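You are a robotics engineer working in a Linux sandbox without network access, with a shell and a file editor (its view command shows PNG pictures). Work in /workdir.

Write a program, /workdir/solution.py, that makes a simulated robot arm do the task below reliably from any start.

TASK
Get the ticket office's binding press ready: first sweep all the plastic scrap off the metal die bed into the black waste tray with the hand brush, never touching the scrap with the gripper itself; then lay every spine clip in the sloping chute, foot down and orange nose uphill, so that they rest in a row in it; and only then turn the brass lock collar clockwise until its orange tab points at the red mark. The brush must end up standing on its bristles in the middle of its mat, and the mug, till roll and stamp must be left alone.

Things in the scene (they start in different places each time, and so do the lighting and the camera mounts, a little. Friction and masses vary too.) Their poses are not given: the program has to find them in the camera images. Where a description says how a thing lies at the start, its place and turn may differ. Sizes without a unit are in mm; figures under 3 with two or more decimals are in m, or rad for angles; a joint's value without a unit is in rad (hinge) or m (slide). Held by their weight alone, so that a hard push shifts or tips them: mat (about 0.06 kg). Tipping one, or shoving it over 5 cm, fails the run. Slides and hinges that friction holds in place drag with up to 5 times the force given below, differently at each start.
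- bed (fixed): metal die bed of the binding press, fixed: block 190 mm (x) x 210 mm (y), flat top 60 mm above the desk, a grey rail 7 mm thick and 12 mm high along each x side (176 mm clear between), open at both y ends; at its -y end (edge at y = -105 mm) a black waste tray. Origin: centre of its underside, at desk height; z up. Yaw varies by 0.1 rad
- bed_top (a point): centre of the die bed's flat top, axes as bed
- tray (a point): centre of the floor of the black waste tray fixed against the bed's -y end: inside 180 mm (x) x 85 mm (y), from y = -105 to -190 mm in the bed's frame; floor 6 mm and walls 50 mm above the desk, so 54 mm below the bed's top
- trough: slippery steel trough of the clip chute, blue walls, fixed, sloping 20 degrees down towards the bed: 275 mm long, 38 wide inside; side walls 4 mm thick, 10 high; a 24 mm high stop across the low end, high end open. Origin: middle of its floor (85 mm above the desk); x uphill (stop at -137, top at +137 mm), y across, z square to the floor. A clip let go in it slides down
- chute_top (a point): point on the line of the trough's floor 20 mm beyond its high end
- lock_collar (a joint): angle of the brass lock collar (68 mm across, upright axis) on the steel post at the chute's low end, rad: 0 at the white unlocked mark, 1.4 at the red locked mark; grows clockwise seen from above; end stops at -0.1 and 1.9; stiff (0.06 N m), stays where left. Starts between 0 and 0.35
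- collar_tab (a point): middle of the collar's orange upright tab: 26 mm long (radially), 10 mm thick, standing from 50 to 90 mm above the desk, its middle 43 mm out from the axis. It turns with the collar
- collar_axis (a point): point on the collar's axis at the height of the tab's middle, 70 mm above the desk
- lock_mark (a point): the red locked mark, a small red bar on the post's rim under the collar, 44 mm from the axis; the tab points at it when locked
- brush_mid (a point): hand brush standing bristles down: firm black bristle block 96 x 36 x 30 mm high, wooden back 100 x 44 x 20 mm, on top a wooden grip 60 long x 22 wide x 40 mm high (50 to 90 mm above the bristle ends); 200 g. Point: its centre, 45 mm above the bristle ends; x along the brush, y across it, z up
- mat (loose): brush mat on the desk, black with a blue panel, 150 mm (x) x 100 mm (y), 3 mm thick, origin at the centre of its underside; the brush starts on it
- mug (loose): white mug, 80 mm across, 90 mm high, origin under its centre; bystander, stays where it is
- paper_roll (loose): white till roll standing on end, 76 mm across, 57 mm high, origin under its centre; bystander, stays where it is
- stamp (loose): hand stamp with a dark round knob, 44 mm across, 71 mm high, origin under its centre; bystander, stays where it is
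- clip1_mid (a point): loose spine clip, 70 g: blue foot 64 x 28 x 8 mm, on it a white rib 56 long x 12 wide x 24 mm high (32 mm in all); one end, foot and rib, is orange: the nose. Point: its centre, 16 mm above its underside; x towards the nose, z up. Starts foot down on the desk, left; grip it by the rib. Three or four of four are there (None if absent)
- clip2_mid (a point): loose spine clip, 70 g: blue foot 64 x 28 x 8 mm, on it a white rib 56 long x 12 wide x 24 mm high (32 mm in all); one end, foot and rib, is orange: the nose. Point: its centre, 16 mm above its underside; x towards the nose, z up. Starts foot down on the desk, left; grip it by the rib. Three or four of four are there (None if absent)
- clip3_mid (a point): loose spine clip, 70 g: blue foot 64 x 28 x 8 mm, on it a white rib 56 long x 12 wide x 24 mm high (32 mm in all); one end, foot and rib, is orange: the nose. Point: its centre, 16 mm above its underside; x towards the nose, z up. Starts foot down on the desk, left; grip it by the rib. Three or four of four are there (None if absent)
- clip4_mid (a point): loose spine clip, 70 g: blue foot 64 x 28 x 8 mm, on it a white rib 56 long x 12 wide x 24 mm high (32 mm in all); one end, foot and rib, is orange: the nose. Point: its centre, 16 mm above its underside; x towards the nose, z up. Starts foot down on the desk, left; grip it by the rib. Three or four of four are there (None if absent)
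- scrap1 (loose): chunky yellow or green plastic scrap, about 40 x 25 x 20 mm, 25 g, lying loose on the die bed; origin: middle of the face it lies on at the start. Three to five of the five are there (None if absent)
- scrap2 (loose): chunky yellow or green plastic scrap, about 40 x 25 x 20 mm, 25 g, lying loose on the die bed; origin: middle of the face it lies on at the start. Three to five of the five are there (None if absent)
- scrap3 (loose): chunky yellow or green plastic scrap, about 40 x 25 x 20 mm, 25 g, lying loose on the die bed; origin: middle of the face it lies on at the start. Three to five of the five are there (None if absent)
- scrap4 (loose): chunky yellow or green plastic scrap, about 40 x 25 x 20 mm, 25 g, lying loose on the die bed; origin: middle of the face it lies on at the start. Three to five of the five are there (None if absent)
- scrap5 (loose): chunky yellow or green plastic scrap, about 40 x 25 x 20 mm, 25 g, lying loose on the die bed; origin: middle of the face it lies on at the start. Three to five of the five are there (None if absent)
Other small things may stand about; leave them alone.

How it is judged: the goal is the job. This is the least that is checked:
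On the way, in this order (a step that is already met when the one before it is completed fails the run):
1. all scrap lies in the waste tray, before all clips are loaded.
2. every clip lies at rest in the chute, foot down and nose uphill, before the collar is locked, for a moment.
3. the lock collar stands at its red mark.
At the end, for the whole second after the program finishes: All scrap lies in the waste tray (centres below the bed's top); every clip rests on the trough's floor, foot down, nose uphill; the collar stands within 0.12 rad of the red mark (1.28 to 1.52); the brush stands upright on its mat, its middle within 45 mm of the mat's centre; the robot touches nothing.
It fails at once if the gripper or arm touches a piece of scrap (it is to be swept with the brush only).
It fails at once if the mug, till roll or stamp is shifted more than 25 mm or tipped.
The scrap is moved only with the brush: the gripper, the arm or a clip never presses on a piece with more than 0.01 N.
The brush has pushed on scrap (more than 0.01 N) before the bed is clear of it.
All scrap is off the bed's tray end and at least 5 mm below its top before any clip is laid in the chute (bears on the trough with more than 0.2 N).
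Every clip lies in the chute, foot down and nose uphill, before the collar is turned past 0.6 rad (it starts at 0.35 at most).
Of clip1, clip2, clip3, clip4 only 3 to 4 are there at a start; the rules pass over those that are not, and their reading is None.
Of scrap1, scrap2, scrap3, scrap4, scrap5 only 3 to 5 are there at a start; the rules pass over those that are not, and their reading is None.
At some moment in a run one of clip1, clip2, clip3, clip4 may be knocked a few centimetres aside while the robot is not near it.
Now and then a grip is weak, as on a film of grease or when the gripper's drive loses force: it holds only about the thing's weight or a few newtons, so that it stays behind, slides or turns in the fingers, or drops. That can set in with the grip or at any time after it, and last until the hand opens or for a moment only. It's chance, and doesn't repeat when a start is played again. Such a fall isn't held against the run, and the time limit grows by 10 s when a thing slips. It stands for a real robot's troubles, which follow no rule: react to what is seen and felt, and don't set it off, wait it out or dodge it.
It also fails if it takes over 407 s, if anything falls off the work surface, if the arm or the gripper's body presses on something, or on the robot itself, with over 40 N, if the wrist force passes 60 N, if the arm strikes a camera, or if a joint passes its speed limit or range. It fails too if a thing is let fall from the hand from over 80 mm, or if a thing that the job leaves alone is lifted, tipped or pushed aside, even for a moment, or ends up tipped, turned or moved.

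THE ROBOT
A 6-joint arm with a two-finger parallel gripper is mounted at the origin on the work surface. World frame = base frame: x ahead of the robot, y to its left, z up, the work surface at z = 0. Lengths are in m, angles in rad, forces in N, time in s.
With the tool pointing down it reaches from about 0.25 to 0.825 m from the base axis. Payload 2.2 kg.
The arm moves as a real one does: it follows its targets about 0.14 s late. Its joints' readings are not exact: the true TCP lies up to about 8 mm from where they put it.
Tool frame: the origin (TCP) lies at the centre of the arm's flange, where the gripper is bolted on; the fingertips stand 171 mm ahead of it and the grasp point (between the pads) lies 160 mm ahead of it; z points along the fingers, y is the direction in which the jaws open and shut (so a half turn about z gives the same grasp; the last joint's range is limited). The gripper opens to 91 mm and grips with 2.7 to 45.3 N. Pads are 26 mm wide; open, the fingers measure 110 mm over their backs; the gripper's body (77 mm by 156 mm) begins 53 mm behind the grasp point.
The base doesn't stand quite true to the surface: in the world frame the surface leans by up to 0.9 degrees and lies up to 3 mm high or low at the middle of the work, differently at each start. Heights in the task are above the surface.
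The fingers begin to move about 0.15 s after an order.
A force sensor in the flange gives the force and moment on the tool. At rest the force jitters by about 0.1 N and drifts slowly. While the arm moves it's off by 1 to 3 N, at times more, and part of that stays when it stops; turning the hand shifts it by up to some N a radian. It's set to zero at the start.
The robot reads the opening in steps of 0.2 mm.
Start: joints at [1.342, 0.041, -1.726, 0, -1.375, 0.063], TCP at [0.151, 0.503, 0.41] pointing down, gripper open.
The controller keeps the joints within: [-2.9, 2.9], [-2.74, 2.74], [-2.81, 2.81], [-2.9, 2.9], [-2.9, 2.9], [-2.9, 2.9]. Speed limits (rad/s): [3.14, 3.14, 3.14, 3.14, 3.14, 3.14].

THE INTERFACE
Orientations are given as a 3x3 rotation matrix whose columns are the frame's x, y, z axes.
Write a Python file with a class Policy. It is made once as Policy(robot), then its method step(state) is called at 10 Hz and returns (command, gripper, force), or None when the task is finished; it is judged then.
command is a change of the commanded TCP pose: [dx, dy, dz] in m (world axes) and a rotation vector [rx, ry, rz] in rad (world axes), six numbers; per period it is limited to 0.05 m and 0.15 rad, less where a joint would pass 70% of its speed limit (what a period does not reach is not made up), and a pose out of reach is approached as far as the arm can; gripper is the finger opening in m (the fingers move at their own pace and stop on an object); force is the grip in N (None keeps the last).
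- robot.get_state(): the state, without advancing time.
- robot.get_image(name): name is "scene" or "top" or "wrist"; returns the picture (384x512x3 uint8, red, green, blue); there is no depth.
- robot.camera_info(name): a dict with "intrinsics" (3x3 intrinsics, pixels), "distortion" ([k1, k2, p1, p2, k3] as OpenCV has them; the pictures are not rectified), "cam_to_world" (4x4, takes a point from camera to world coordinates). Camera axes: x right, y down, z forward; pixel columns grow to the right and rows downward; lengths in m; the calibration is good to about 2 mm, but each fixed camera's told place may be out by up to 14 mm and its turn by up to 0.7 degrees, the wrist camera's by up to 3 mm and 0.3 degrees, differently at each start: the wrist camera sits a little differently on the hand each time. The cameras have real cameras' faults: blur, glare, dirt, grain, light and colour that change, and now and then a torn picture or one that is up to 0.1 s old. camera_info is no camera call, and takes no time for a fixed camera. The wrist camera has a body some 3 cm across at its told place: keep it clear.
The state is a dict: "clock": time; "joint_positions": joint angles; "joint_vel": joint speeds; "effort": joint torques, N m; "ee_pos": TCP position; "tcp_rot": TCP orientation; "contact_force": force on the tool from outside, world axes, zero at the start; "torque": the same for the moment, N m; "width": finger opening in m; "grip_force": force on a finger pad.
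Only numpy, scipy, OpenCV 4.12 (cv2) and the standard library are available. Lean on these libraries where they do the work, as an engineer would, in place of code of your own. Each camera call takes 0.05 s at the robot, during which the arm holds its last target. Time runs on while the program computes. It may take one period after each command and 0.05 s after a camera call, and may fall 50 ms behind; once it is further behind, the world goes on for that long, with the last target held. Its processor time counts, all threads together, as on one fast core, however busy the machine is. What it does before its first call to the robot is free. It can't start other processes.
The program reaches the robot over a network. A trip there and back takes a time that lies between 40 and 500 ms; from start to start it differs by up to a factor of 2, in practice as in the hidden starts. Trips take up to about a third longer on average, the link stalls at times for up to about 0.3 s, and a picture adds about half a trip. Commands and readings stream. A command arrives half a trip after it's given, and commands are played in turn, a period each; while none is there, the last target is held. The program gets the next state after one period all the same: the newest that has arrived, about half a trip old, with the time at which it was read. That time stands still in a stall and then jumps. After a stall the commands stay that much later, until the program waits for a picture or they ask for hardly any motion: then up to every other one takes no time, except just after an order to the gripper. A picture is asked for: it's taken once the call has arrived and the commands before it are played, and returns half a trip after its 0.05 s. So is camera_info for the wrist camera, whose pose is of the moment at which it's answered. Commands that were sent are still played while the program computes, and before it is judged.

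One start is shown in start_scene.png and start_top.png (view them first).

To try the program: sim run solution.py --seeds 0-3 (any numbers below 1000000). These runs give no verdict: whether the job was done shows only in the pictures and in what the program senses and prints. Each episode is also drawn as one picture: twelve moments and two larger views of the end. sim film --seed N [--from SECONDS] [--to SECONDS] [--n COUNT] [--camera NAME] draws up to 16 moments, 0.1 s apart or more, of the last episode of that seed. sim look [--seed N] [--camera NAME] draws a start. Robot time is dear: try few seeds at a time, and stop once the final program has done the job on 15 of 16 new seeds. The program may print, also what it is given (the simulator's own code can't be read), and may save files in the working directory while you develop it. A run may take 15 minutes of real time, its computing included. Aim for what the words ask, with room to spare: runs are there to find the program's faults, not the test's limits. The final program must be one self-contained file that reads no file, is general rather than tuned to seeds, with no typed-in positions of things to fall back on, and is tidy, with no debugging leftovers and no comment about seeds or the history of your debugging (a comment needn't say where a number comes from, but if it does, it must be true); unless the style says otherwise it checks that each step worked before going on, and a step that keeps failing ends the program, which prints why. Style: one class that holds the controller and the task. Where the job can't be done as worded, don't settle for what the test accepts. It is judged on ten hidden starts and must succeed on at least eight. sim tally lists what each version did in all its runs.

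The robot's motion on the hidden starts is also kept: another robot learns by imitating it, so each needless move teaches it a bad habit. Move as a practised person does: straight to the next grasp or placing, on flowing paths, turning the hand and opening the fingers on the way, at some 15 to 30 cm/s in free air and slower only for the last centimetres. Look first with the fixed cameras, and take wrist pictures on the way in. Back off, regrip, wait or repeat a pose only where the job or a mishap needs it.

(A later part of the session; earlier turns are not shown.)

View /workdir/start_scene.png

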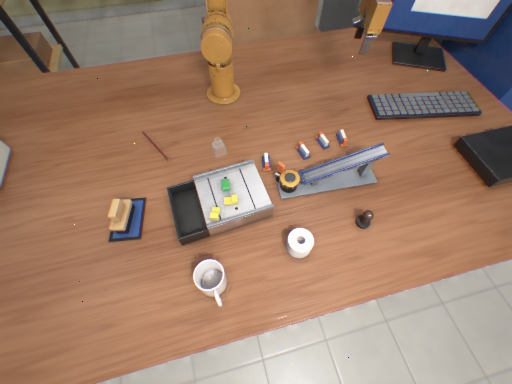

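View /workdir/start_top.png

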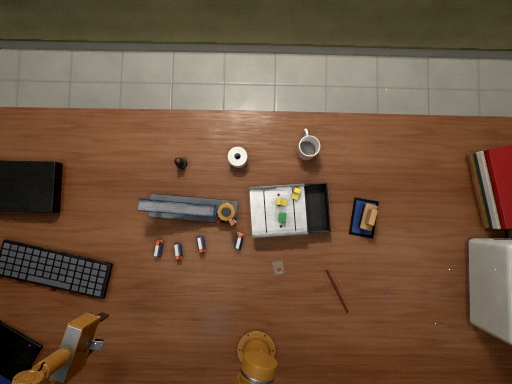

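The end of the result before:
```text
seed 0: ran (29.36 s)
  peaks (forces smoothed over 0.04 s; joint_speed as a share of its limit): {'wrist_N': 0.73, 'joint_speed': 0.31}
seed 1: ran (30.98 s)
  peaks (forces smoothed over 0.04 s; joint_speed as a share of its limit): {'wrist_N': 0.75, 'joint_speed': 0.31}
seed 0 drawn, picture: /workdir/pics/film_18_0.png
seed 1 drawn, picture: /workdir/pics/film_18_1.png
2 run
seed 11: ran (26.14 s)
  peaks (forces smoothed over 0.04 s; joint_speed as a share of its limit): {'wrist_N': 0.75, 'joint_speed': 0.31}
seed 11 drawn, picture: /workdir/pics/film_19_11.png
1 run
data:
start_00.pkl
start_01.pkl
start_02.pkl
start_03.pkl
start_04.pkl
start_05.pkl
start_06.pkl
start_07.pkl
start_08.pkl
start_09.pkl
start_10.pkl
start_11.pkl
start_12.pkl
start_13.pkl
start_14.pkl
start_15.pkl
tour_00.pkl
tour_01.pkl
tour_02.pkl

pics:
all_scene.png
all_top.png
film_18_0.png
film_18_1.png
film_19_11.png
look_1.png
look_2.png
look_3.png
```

```bash
cd /workdir; cat > v2.py <<'E'
import numpy as np, cv2, pickle,sys
np.set_printoptions(precision=4,suppress=True,linewidth=160)
for n in range(3):
    log,pics=pickle.load(open(f'data/tour_{n:02d}.pkl','rb'))
    im=[p['img'] for p in pics]; im=im[1:]+[im[0]*0]*0
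    cv2.imwrite(f'pics/tour{n}.png',np.vstack([np.hstack(im[i:i+4]) for i in range(0,12,4)])[...,::-1])
    for p in pics[2:]:
        T=np.eye(4);T[:3,:3]=p['st2']['tcp_rot'];T[:3,3]=p['st2']['ee_pos']
        H=np.linalg.inv(T)@p['info']['cam_to_world']
        print(H[:3,3],cv2.Rodrigues(H[:3,:3])[0].ravel(),'err',(p['st']['ee_pos']-p['P'])*1e3,(p['st2']['ee_pos']-p['P'])*1e3,log[p['k']-1][0]['clock'],p['st']['clock'],p['st2']['clock'],p['st']['contact_force'])
for st,P,R,w in log[:60]: print(round(st['clock'],2),P,st['ee_pos'],st['contact_force'])
E
python3 v2.py
```

View /workdir/pics/tour0.png

View /workdir/pics/tour2.png

View /workdir/pics/film_18_0.png

```text
[ 0.0817 -0.017   0.019 ] [-0.2378 -0.2386  1.5581] err [-0.0017 -0.0011 -0.0051] [-0.0009  0.0002 -0.0029] 26.6333 1.55 1.9083 [ 0.1247 -0.1068 -0.0596]
[ 0.0817 -0.017   0.019 ] [-0.2378 -0.2386  1.5581] err [-0.3637  0.3579  0.8446] [-0.0976  0.3517  0.824 ] 4.025 4.7167 5.1083 [ 6.1044 -6.8296  0.1867]
[ 0.0817 -0.017   0.019 ] [-0.2378 -0.2386  1.5581] err [-0.2758  0.1278  0.7045] [0.009  0.103  0.8272] 6.775 7.525 7.8583 [ 6.6993 -6.8573 -0.4671]
[ 0.0817 -0.017   0.019 ] [-0.2378 -0.2386  1.5581] err [0.0673 0.3185 0.8927] [0.087  0.3894 0.8699] 8.9667 9.6917 10.075 [ 6.6237 -6.7748 -0.4888]
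[ 0.0817 -0.017   0.019 ] [-0.2378 -0.2386  1.5581] err [0.1102 0.298  0.9813] [0.1093 0.2983 0.9802] 11.175 11.9083 12.2667 [ 6.4806 -6.7718  0.1123]
[ 0.0817 -0.017   0.019 ] [-0.2378 -0.2386  1.5581] err [ 0.2565 -0.1881  0.8184] [ 0.2226 -0.1838  0.765 ] 13.8917 14.6 14.9417 [ 6.2788 -7.2052 -0.1527]
[ 0.0817 -0.017   0.019 ] [-0.2378 -0.2386  1.5581] err [-0.1043 -0.1944  0.706 ] [ 0.0789 -0.1368  0.8122] 16.225 16.975 17.325 [ 6.1481 -7.2023 -0.3679]
[ 0.0817 -0.017   0.019 ] [-0.2378 -0.2386  1.5581] err [0.237  0.0605 0.868 ] [ 0.1226 -0.0027  0.8323] 18.3 19.0083 19.35 [ 6.3791 -7.1223 -0.4845]
[ 0.0817 -0.017   0.019 ] [-0.2378 -0.2386  1.5581] err [-0.3455 -0.0507  0.6496] [-0.0251  0.1442  0.7659] 21.3583 22.0583 22.425 [-2.7893 -0.2984 -2.5067]
[ 0.0817 -0.017   0.019 ] [-0.2378 -0.2386  1.5581] err [0.2494 0.8585 1.0433] [0.0849 0.1241 0.8832] 24.4333 25.1833 25.5583 [ 6.3201 -6.8272 -0.4755]
[ 0.0817 -0.017   0.019 ] [-0.2378 -0.2386  1.5581] err [0.053  0.0902 0.8195] [0.0523 0.0908 0.8183] 26.6333 27.5333 27.875 [ 6.4212 -6.7455  0.1089]
[ 0.0817 -0.017   0.019 ] [-0.2378 -0.2386  1.5581] err [-0.0005  0.0002  0.0018] [-0.0004 -0.0011 -0.0001] 28.3083 1.7917 2.225 [-0.1493  0.0907  0.0862]
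[ 0.0817 -0.017   0.019 ] [-0.2378 -0.2386  1.5581] err [-0.3161  0.382   0.7676] [-0.0814  0.3574  0.8117] 4.3167 5.1167 5.5417 [-6.164   0.2007  0.5337]
[ 0.0817 -0.017   0.019 ] [-0.2378 -0.2386  1.5581] err [-0.2277  0.1068  0.7162] [0.0335 0.0841 0.8406] 7.25 8.05 8.4417 [-6.1841  0.2961  0.2422]
[ 0.0817 -0.017   0.019 ] [-0.2378 -0.2386  1.5581] err [0.0683 0.2902 0.9037] [0.0698 0.2911 0.9036] 9.525 10.3417 10.7417 [-5.7862  0.3141  0.0952]
[ 0.0816 -0.017   0.019 ] [-0.2378 -0.2386  1.5581] err [0.113  0.293  0.9531] [0.1143 0.2912 0.9568] 11.85 12.6583 13.0917 [-6.6257  0.2823  0.5771]
[ 0.0817 -0.017   0.019 ] [-0.2378 -0.2386  1.5581] err [ 0.2457 -0.0816  0.7487] [ 0.2274 -0.1762  0.7466] 14.6583 15.5167 15.9167 [-6.1891  0.0941 -0.2545]
[ 0.0816 -0.017   0.019 ] [-0.2378 -0.2386  1.5581] err [-0.119  -0.2069  0.6922] [ 0.0951 -0.1488  0.82  ] 17.2333 18.0083 18.4333 [-6.4766  0.5757  0.0748]
[ 0.0817 -0.017   0.019 ] [-0.2378 -0.2386  1.5581] err [0.2429 0.0132 0.8231] [ 0.1504 -0.0389  0.6647] 19.4667 20.275 20.7083 [-6.2116  0.2276  0.0013]
[ 0.0817 -0.017   0.019 ] [-0.2378 -0.2386  1.5581] err [-0.3471  0.0662  0.691 ] [-0.0491  0.2434  0.7824] 22.7 23.475 23.925 [1.4345 2.8199 0.7082]
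[ 0.0817 -0.017   0.019 ] [-0.2378 -0.2386  1.5581] err [0.2423 0.499  1.0704] [0.0805 0.0794 0.8596] 25.9167 26.7333 27.2 [-6.2941 -0.0212  0.3192]
[ 0.0817 -0.017   0.019 ] [-0.2378 -0.2386  1.5581] err [0.0633 0.0831 0.8186] [0.0655 0.0829 0.8201] 28.3083 29.0917 29.4833 [-5.9967  0.0087  0.0638]
[ 0.0817 -0.017   0.019 ] [-0.2378 -0.2386  1.5581] err [ 0.002  -0.0011  0.0002] [-0.0002  0.0002  0.0009] 23.9 1.1333 1.4417 [-0.0519 -0.029  -0.1928]
[ 0.0817 -0.017   0.019 ] [-0.2378 -0.2386  1.5581] err [-0.3949  0.3355  0.8035] [-0.2125  0.4389  0.7892] 3.55 4.1083 4.3583 [-2.3136  1.9213  0.6751]
[ 0.0816 -0.017   0.019 ] [-0.2378 -0.2386  1.5581] err [-0.3978  0.1289  0.6706] [-0.0466  0.0964  0.8019] 6.05 6.6 6.8667 [-2.0876  2.1716  0.2914]
[ 0.0817 -0.017   0.019 ] [-0.2378 -0.2386  1.5581] err [0.0535 0.2717 0.9038] [0.0847 0.3871 0.8601] 7.9667 8.5333 8.8 [-2.0618  1.5888  0.0954]
[ 0.0817 -0.017   0.019 ] [-0.2378 -0.2386  1.5581] err [0.0986 0.2956 0.9637] [0.0995 0.2919 0.9606] 9.9333 10.475 10.7583 [-1.5935  2.3618  0.2529]
[ 0.0817 -0.017   0.019 ] [-0.2378 -0.2386  1.5581] err [ 0.2592 -0.0429  0.7976] [ 0.217  -0.0397  0.7335] 12.375 12.9167 13.2167 [-1.8757  1.5335 -0.176 ]
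[ 0.0817 -0.017   0.019 ] [-0.2378 -0.2386  1.5581] err [-0.2132 -0.2247  0.6451] [ 0.0367 -0.1543  0.7895] 14.5167 15.0667 15.325 [-2.0431  1.9018  0.3613]
[ 0.0816 -0.017   0.019 ] [-0.2378 -0.2386  1.5581] err [0.2643 0.0745 0.8985] [0.149  0.0082 0.8357] 16.325 16.875 17.125 [-1.8323  1.669   0.2729]
[ 0.0816 -0.017   0.019 ] [-0.2378 -0.2386  1.5581] err [-0.4226 -0.1504  0.6029] [-0.0538  0.0819  0.7435] 19.125 19.675 19.9583 [0.71   1.4152 0.8335]
[ 0.0817 -0.017   0.019 ] [-0.2378 -0.2386  1.5581] err [0.2593 0.9298 1.1281] [0.1224 0.1344 0.948 ] 21.9667 22.5167 22.8 [-1.4535  1.9523  0.2372]
[ 0.0817 -0.017   0.019 ] [-0.2378 -0.2386  1.5581] err [0.0603 0.0725 0.8205] [0.0619 0.0737 0.8212] 23.9 24.4417 24.6917 [-1.7204  1.7931  0.285 ]
0.0 [0.1553 0.4993 0.409 ] [0.151  0.5027 0.4089] [0. 0. 0.]
1.55 [0.164 0.493 0.409] [0.151  0.5027 0.4089] [ 0.0212 -0.1313 -0.0429]
1.64 [0.1771 0.4835 0.409 ] [0.151  0.5027 0.4089] [-0.0627 -0.0329  0.0241]
1.75 [0.1945 0.4709 0.4091] [0.151  0.5027 0.4089] [ 0.021  -0.1366 -0.1257]
1.85 [0.2164 0.4551 0.4091] [0.1516 0.5022 0.4099] [-0.3556 -0.0192 -0.2348]
1.95 [0.2382 0.4393 0.4092] [0.1567 0.4996 0.413 ] [-0.3574 -0.0302  0.127 ]
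2.04 [0.26   0.4235 0.4093] [0.1638 0.4948 0.4141] [0.0738 0.2976 0.7326]
2.14 [0.2818 0.4078 0.4093] [0.1756 0.4857 0.4125] [ 0.563  -0.1046  0.3945]
2.25 [0.3036 0.392  0.4094] [0.1939 0.4724 0.4118] [-1.4738 -0.1862  0.6869]
2.35 [0.3255 0.3762 0.4095] [0.2146 0.4575 0.4119] [ 0.7545 -0.4899 -0.6267]
2.45 [0.3473 0.3604 0.4095] [0.2363 0.4419 0.4121] [-0.3822 -0.7734  1.3012]
2.55 [0.3691 0.3447 0.4096] [0.2582 0.4261 0.4122] [-0.773  -0.4174  1.667 ]
2.63 [0.3909 0.3289 0.4097] [0.2764 0.4129 0.4123] [-1.7763  0.6771  0.5986]
2.75 [0.4127 0.3131 0.4097] [0.3018 0.3943 0.4123] [-1.3765  0.6143  0.1913]
2.82 [0.4345 0.2973 0.4098] [0.3158 0.3831 0.4123] [ 1.2122 -0.6984  1.187 ]
2.95 [0.4564 0.2816 0.4099] [0.3433 0.3602 0.4105] [-1.753   0.0443  1.0966]
3.05 [0.4738 0.2689 0.4099] [0.3647 0.3443 0.4101] [-0.9839  0.2916  0.7035]
3.15 [0.4869 0.2595 0.41  ] [0.3863 0.3286 0.4103] [-2.0879  1.8005  0.8713]
3.25 [0.4956 0.2532 0.41  ] [0.408  0.313  0.4104] [-0.8974  0.3708 -0.2078]
3.35 [0.5  0.25 0.41] [0.4298 0.2974 0.4106] [-2.8096  1.5002  0.3153]
3.45 [0.5  0.25 0.41] [0.4509 0.2823 0.4107] [-0.3663  0.9057  1.2122]
3.55 [0.5  0.25 0.41] [0.4688 0.2694 0.4107] [-2.6568  1.2418  1.7603]
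3.65 [0.5    0.2445 0.41  ] [0.4827 0.2597 0.4107] [-2.0235  2.6255  1.0463]
4.45 [0.5    0.2335 0.41  ] [0.4999 0.2503 0.4108] [-2.0879  2.0861  0.4728]
4.56 [0.5   0.217 0.41 ] [0.4999 0.2503 0.4108] [-2.1078  1.9677  0.3724]
4.66 [0.5   0.195 0.41 ] [0.4999 0.2504 0.4108] [-2.0942  1.9455  0.5168]
4.72 [0.5    0.1675 0.41  ] [0.5002 0.2498 0.4108] [-2.1686  2.1383 -0.0905]
4.86 [0.5  0.14 0.41] [0.5024 0.2439 0.4118] [-1.6612  2.4642  0.9489]
4.95 [0.5    0.1125 0.41  ] [0.5023 0.2334 0.4123] [-0.7833  1.6624 -0.555 ]
5.06 [0.5   0.085 0.41 ] [0.5013 0.2145 0.4116] [-3.1961  0.9756  1.0361]
5.16 [0.5    0.0575 0.41  ] [0.5009 0.1918 0.4116] [-1.7993  2.8434  0.2474]
5.26 [0.5  0.03 0.41] [0.5009 0.1653 0.4118] [-1.8571  1.0309  1.2431]
5.36 [0.5    0.0025 0.41  ] [0.5008 0.1379 0.4119] [-1.4989  2.2346 -0.0313]
5.46 [ 0.5   -0.025  0.41 ] [0.5007 0.1103 0.412 ] [-1.6812  1.6991 -0.7509]
5.55 [ 0.5   -0.047  0.41 ] [0.5006 0.085  0.412 ] [-1.3696  2.9459  0.5841]
5.66 [ 0.5    -0.0635  0.41  ] [0.5005 0.0553 0.412 ] [-1.9733  2.203  -1.4065]
5.76 [ 0.5    -0.0745  0.41  ] [0.5005 0.0278 0.412 ] [-2.1842 -0.1274  0.1929]
5.86 [ 0.5  -0.08  0.41] [0.5004 0.0003 0.412 ] [-1.5053  0.8129  1.5002]
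5.96 [ 0.5  -0.08  0.41] [ 0.4997 -0.0258  0.412 ] [-1.6577  1.3777 -0.1647]
6.05 [ 0.5  -0.08  0.41] [ 0.4983 -0.0458  0.412 ] [-2.1099  0.704  -0.1231]
6.16 [ 0.5003 -0.0847  0.409 ] [ 0.4968 -0.0636  0.4107] [-1.2816  0.9136  0.676 ]
6.97 [ 0.501 -0.094  0.407] [ 0.5    -0.0799  0.4108] [-1.8399  2.1421 -0.1434]
7.06 [ 0.502 -0.108  0.404] [ 0.5    -0.0799  0.4108] [-2.1745  2.3369 -0.1102]
7.16 [ 0.5033 -0.1267  0.4   ] [ 0.5    -0.0799  0.4108] [-2.3045  2.2251 -0.0208]
7.27 [ 0.505 -0.15   0.395] [ 0.5002 -0.0815  0.4106] [-1.4614  2.9597 -0.1218]
7.37 [ 0.5067 -0.1733  0.39  ] [ 0.5006 -0.0868  0.4095] [-1.7882  2.3789 -0.9266]
7.46 [ 0.508 -0.192  0.386] [ 0.5012 -0.0952  0.4077] [-2.0366  2.0136  0.0388]
7.56 [ 0.509 -0.206  0.383] [ 0.5023 -0.1089  0.4047] [-2.422   2.2265  0.3376]
7.67 [ 0.5097 -0.2153  0.381 ] [ 0.5036 -0.1273  0.4007] [-1.8257  3.4903  0.2695]
7.75 [ 0.51 -0.22  0.38] [ 0.5048 -0.1445  0.3971] [-1.7009  1.7002  1.044 ]
7.83 [ 0.51 -0.22  0.38] [ 0.5061 -0.1633  0.393 ] [-1.2469  2.1888  1.0562]
7.97 [ 0.51 -0.22  0.38] [ 0.5078 -0.1897  0.3871] [-1.8154  2.8809  0.4922]
8.07 [ 0.51   -0.225   0.3777] [ 0.5087 -0.2042  0.384 ] [-2.4053  0.8045  0.2698]
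8.93 [ 0.51  -0.235  0.373] [ 0.5101 -0.2196  0.3809] [-2.2065  1.2782  0.1325]
9.03 [ 0.51  -0.25   0.366] [ 0.5101 -0.2196  0.3809] [-2.2664  1.3845  0.178 ]
9.12 [ 0.51   -0.27    0.3567] [ 0.5101 -0.2196  0.3809] [-2.3584  1.2891  0.134 ]
9.23 [ 0.51  -0.295  0.345] [ 0.51   -0.2205  0.3805] [-1.9535  1.6664  0.4369]
9.33 [ 0.51   -0.32    0.3333] [ 0.5102 -0.2253  0.3785] [-1.7242  2.9837  0.4058]
9.43 [ 0.51  -0.34   0.324] [ 0.5103 -0.2349  0.374 ] [-2.0603  3.0146  0.259 ]
9.53 [ 0.51  -0.355  0.317] [ 0.5103 -0.2496  0.3671] [-1.6519  2.8183 -0.5448]
```

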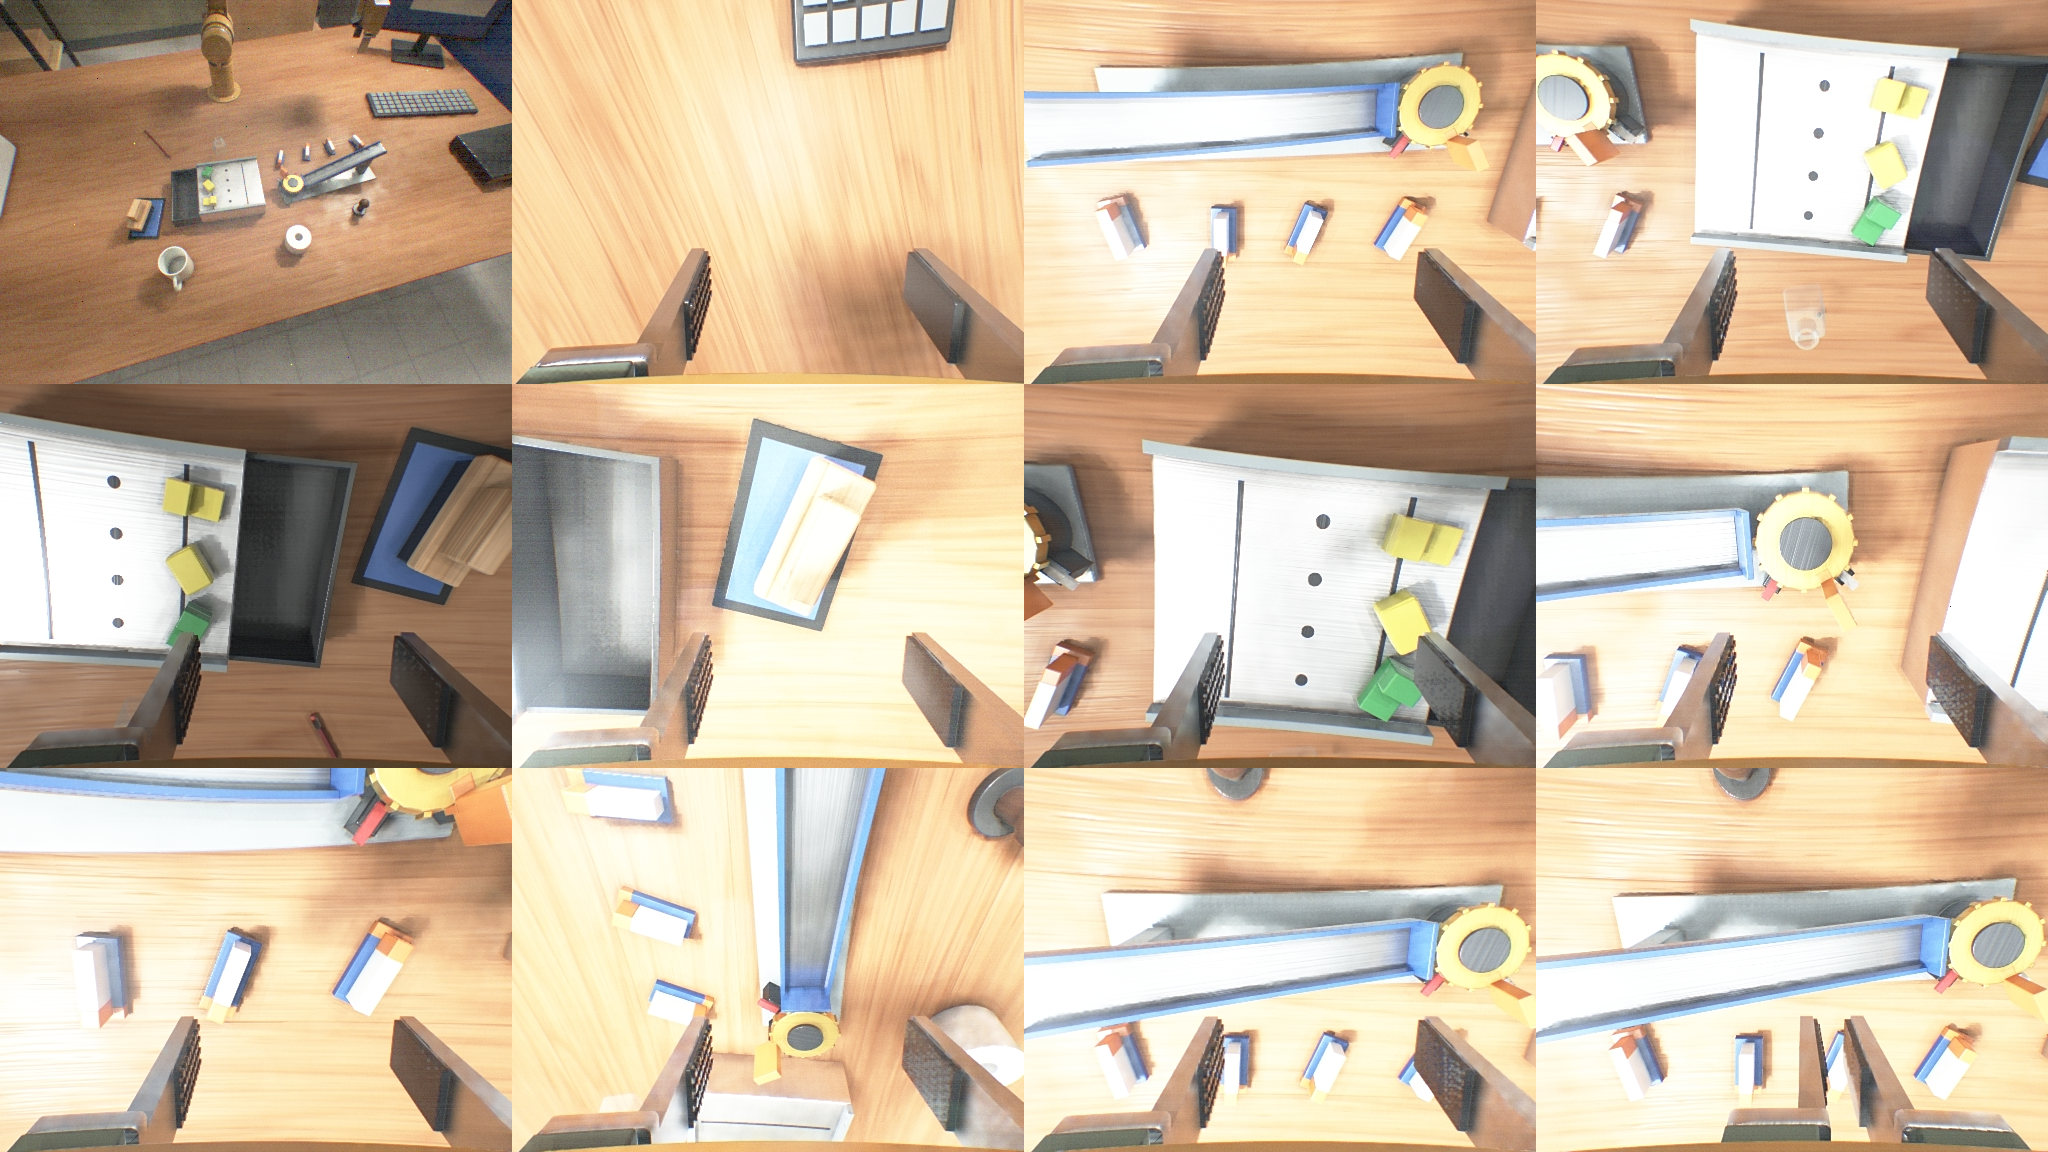

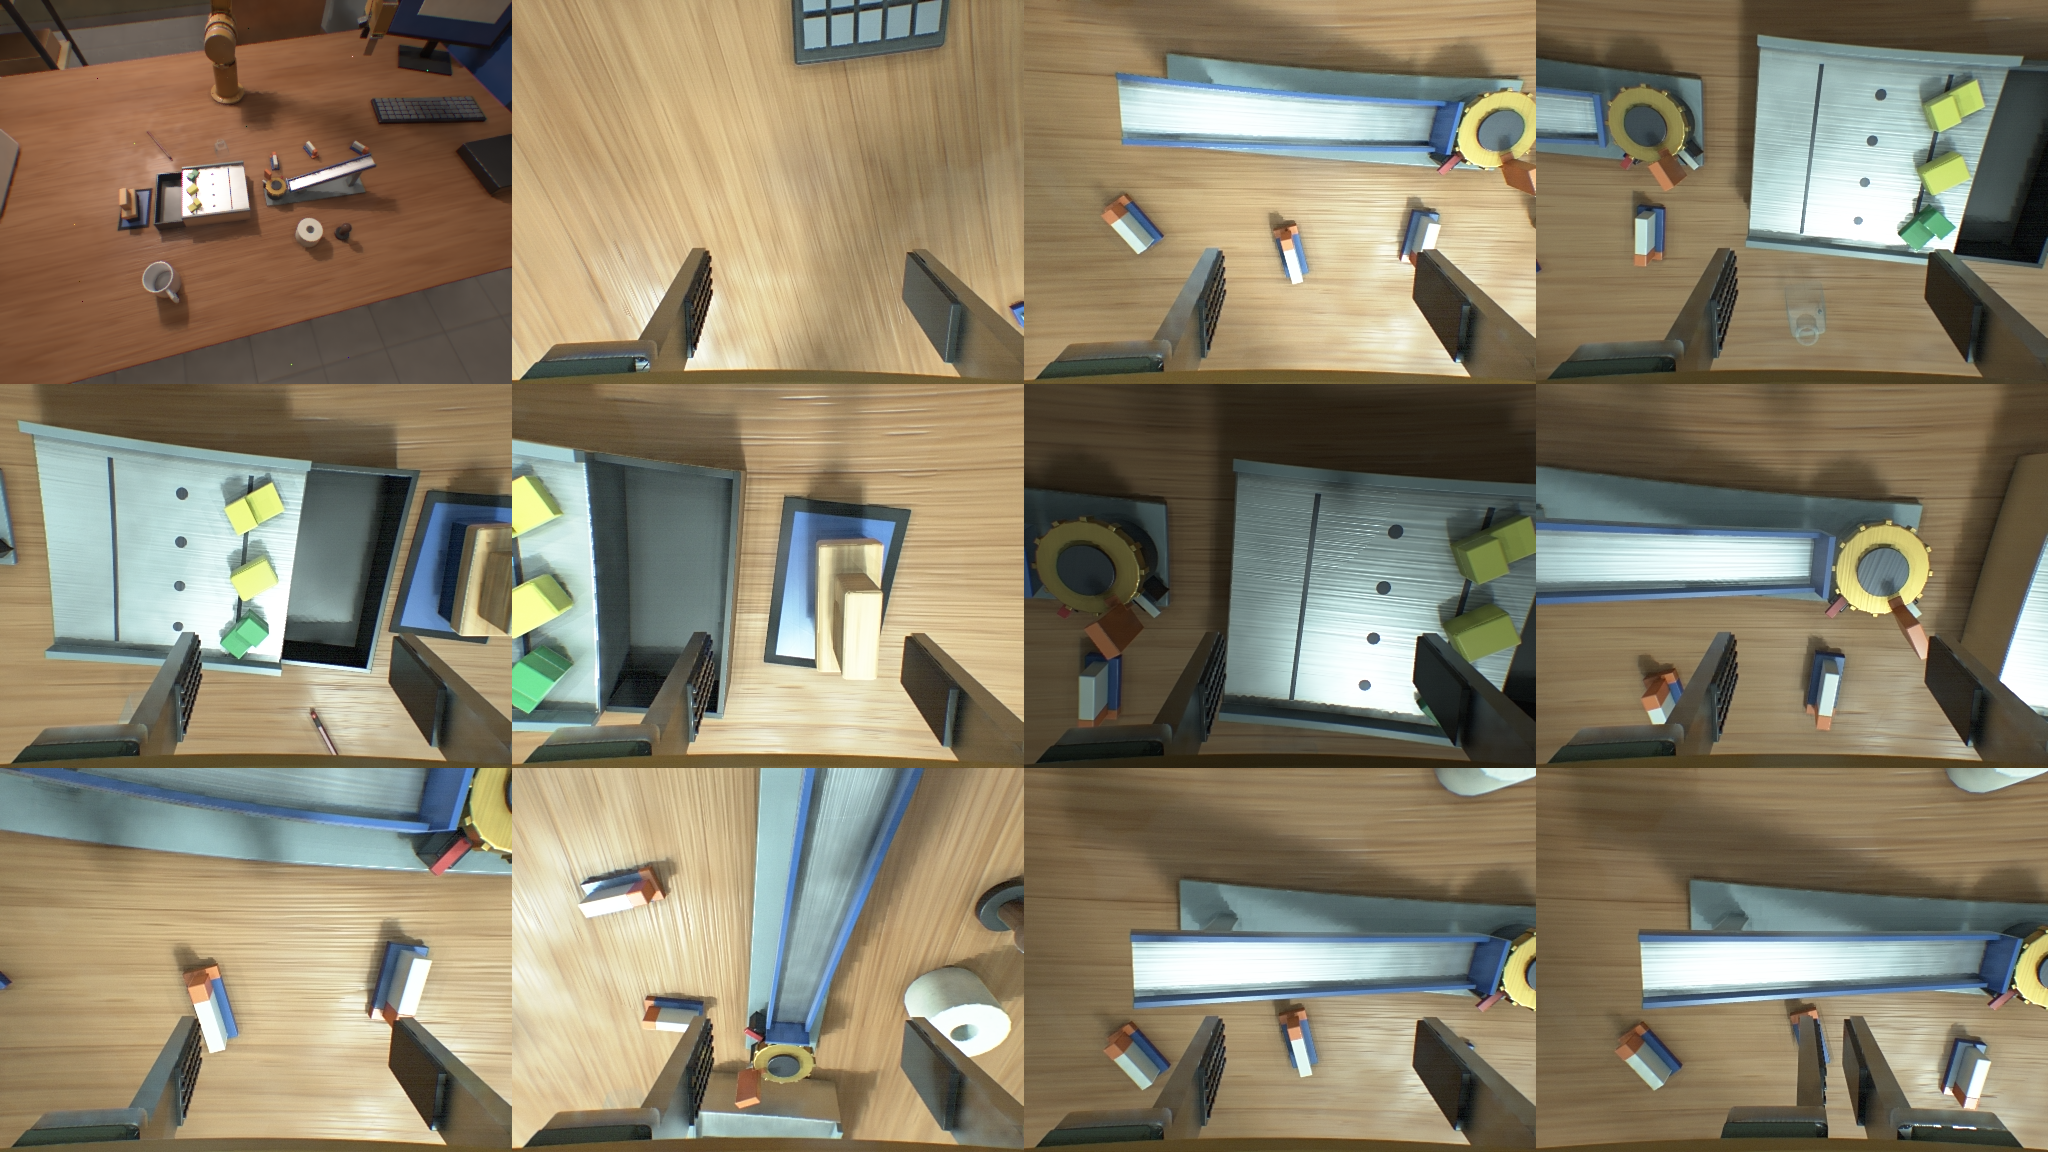

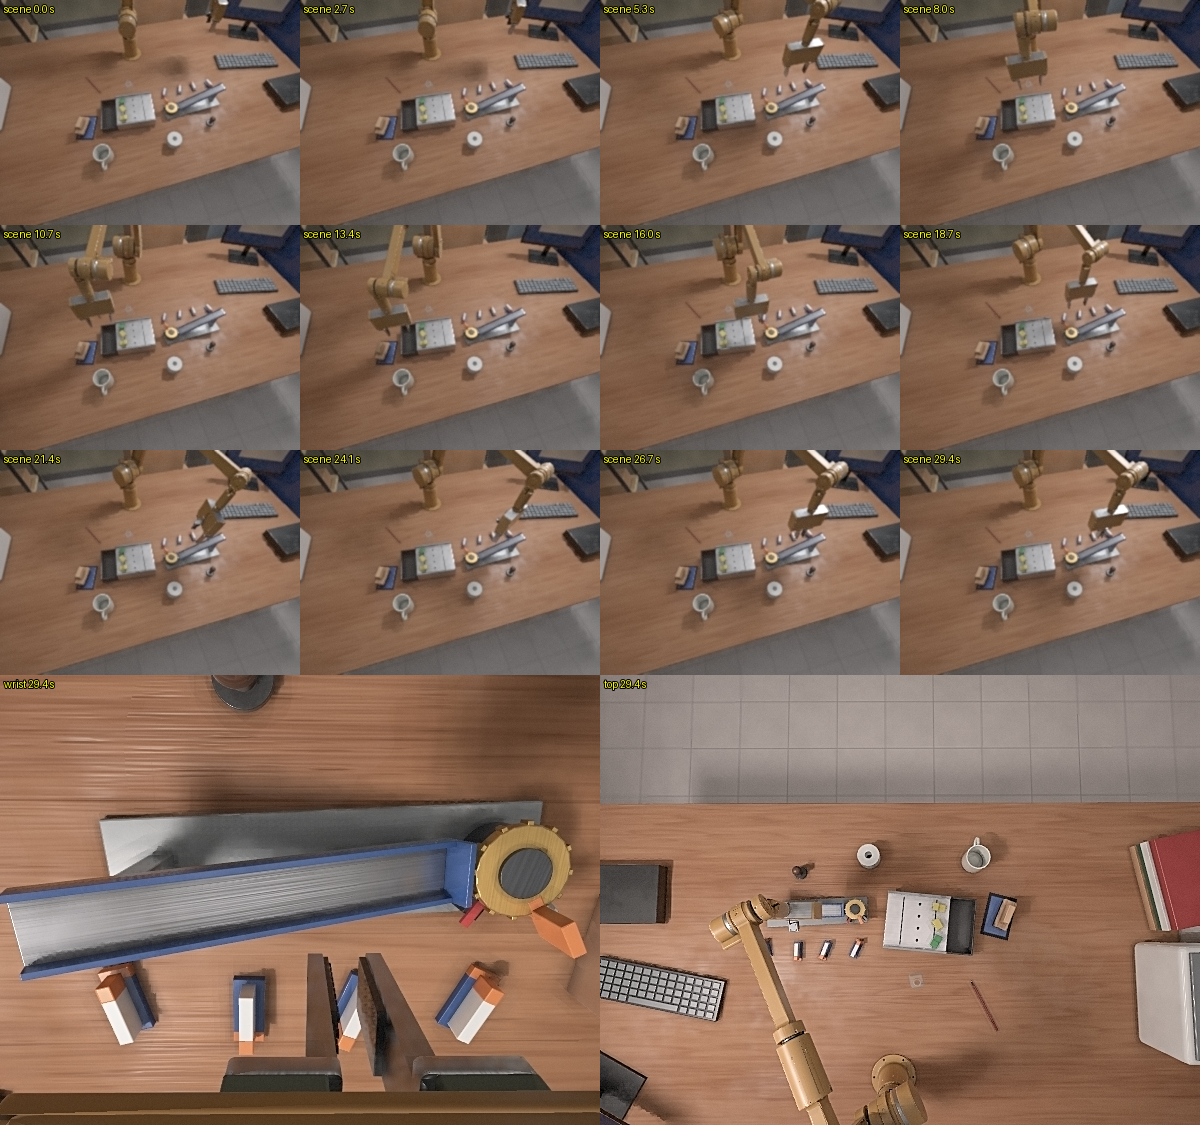

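```bash
cd /workdir; cat > v3.py <<'E'
import numpy as np, cv2, pickle,glob
D=[pickle.load(open(f,'rb')) for f in sorted(glob.glob('data/start_*.pkl'))]
t=[cv2.resize(np.hstack([d['wrist'][0][235:300,155:210],d['wrist'][0][235:300,375:430]]),None,fx=4,fy=4,interpolation=cv2.INTER_NEAREST) for d in D]
cv2.imwrite('pics/a.png',np.vstack([np.hstack(t[i:i+4]) for i in range(0,16,4)])[...,::-1])
print([d['wrist_info']['intrinsics'][0] for d in D[:3]],[d['state']['width'] for d in D])
log,p=pickle.load(open('data/tour_01.pkl','rb'))
t=[cv2.resize(p[i]['img'],None,fx=2,fy=2,interpolation=cv2.INTER_CUBIC) for i in (3,6,8,9)]
cv2.imwrite('pics/b.png',np.vstack([np.hstack(t[:2]),np.hstack(t[2:])])[...,::-1])
E
python3 v3.py
```

View /workdir/pics/a.png

View /workdir/pics/b.png

```text
[array([346.72,   0.  , 256.74]), array([346.72,   0.  , 256.74]), array([346.72,   0.  , 256.74])] [0.09140000000000001, 0.09140000000000001, 0.09140000000000001, 0.09140000000000001, 0.09140000000000001, 0.09140000000000001, 0.09140000000000001, 0.09140000000000001, 0.09140000000000001, 0.09140000000000001, 0.09140000000000001, 0.09140000000000001, 0.09140000000000001, 0.09140000000000001, 0.09140000000000001, 0.09140000000000001]
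```

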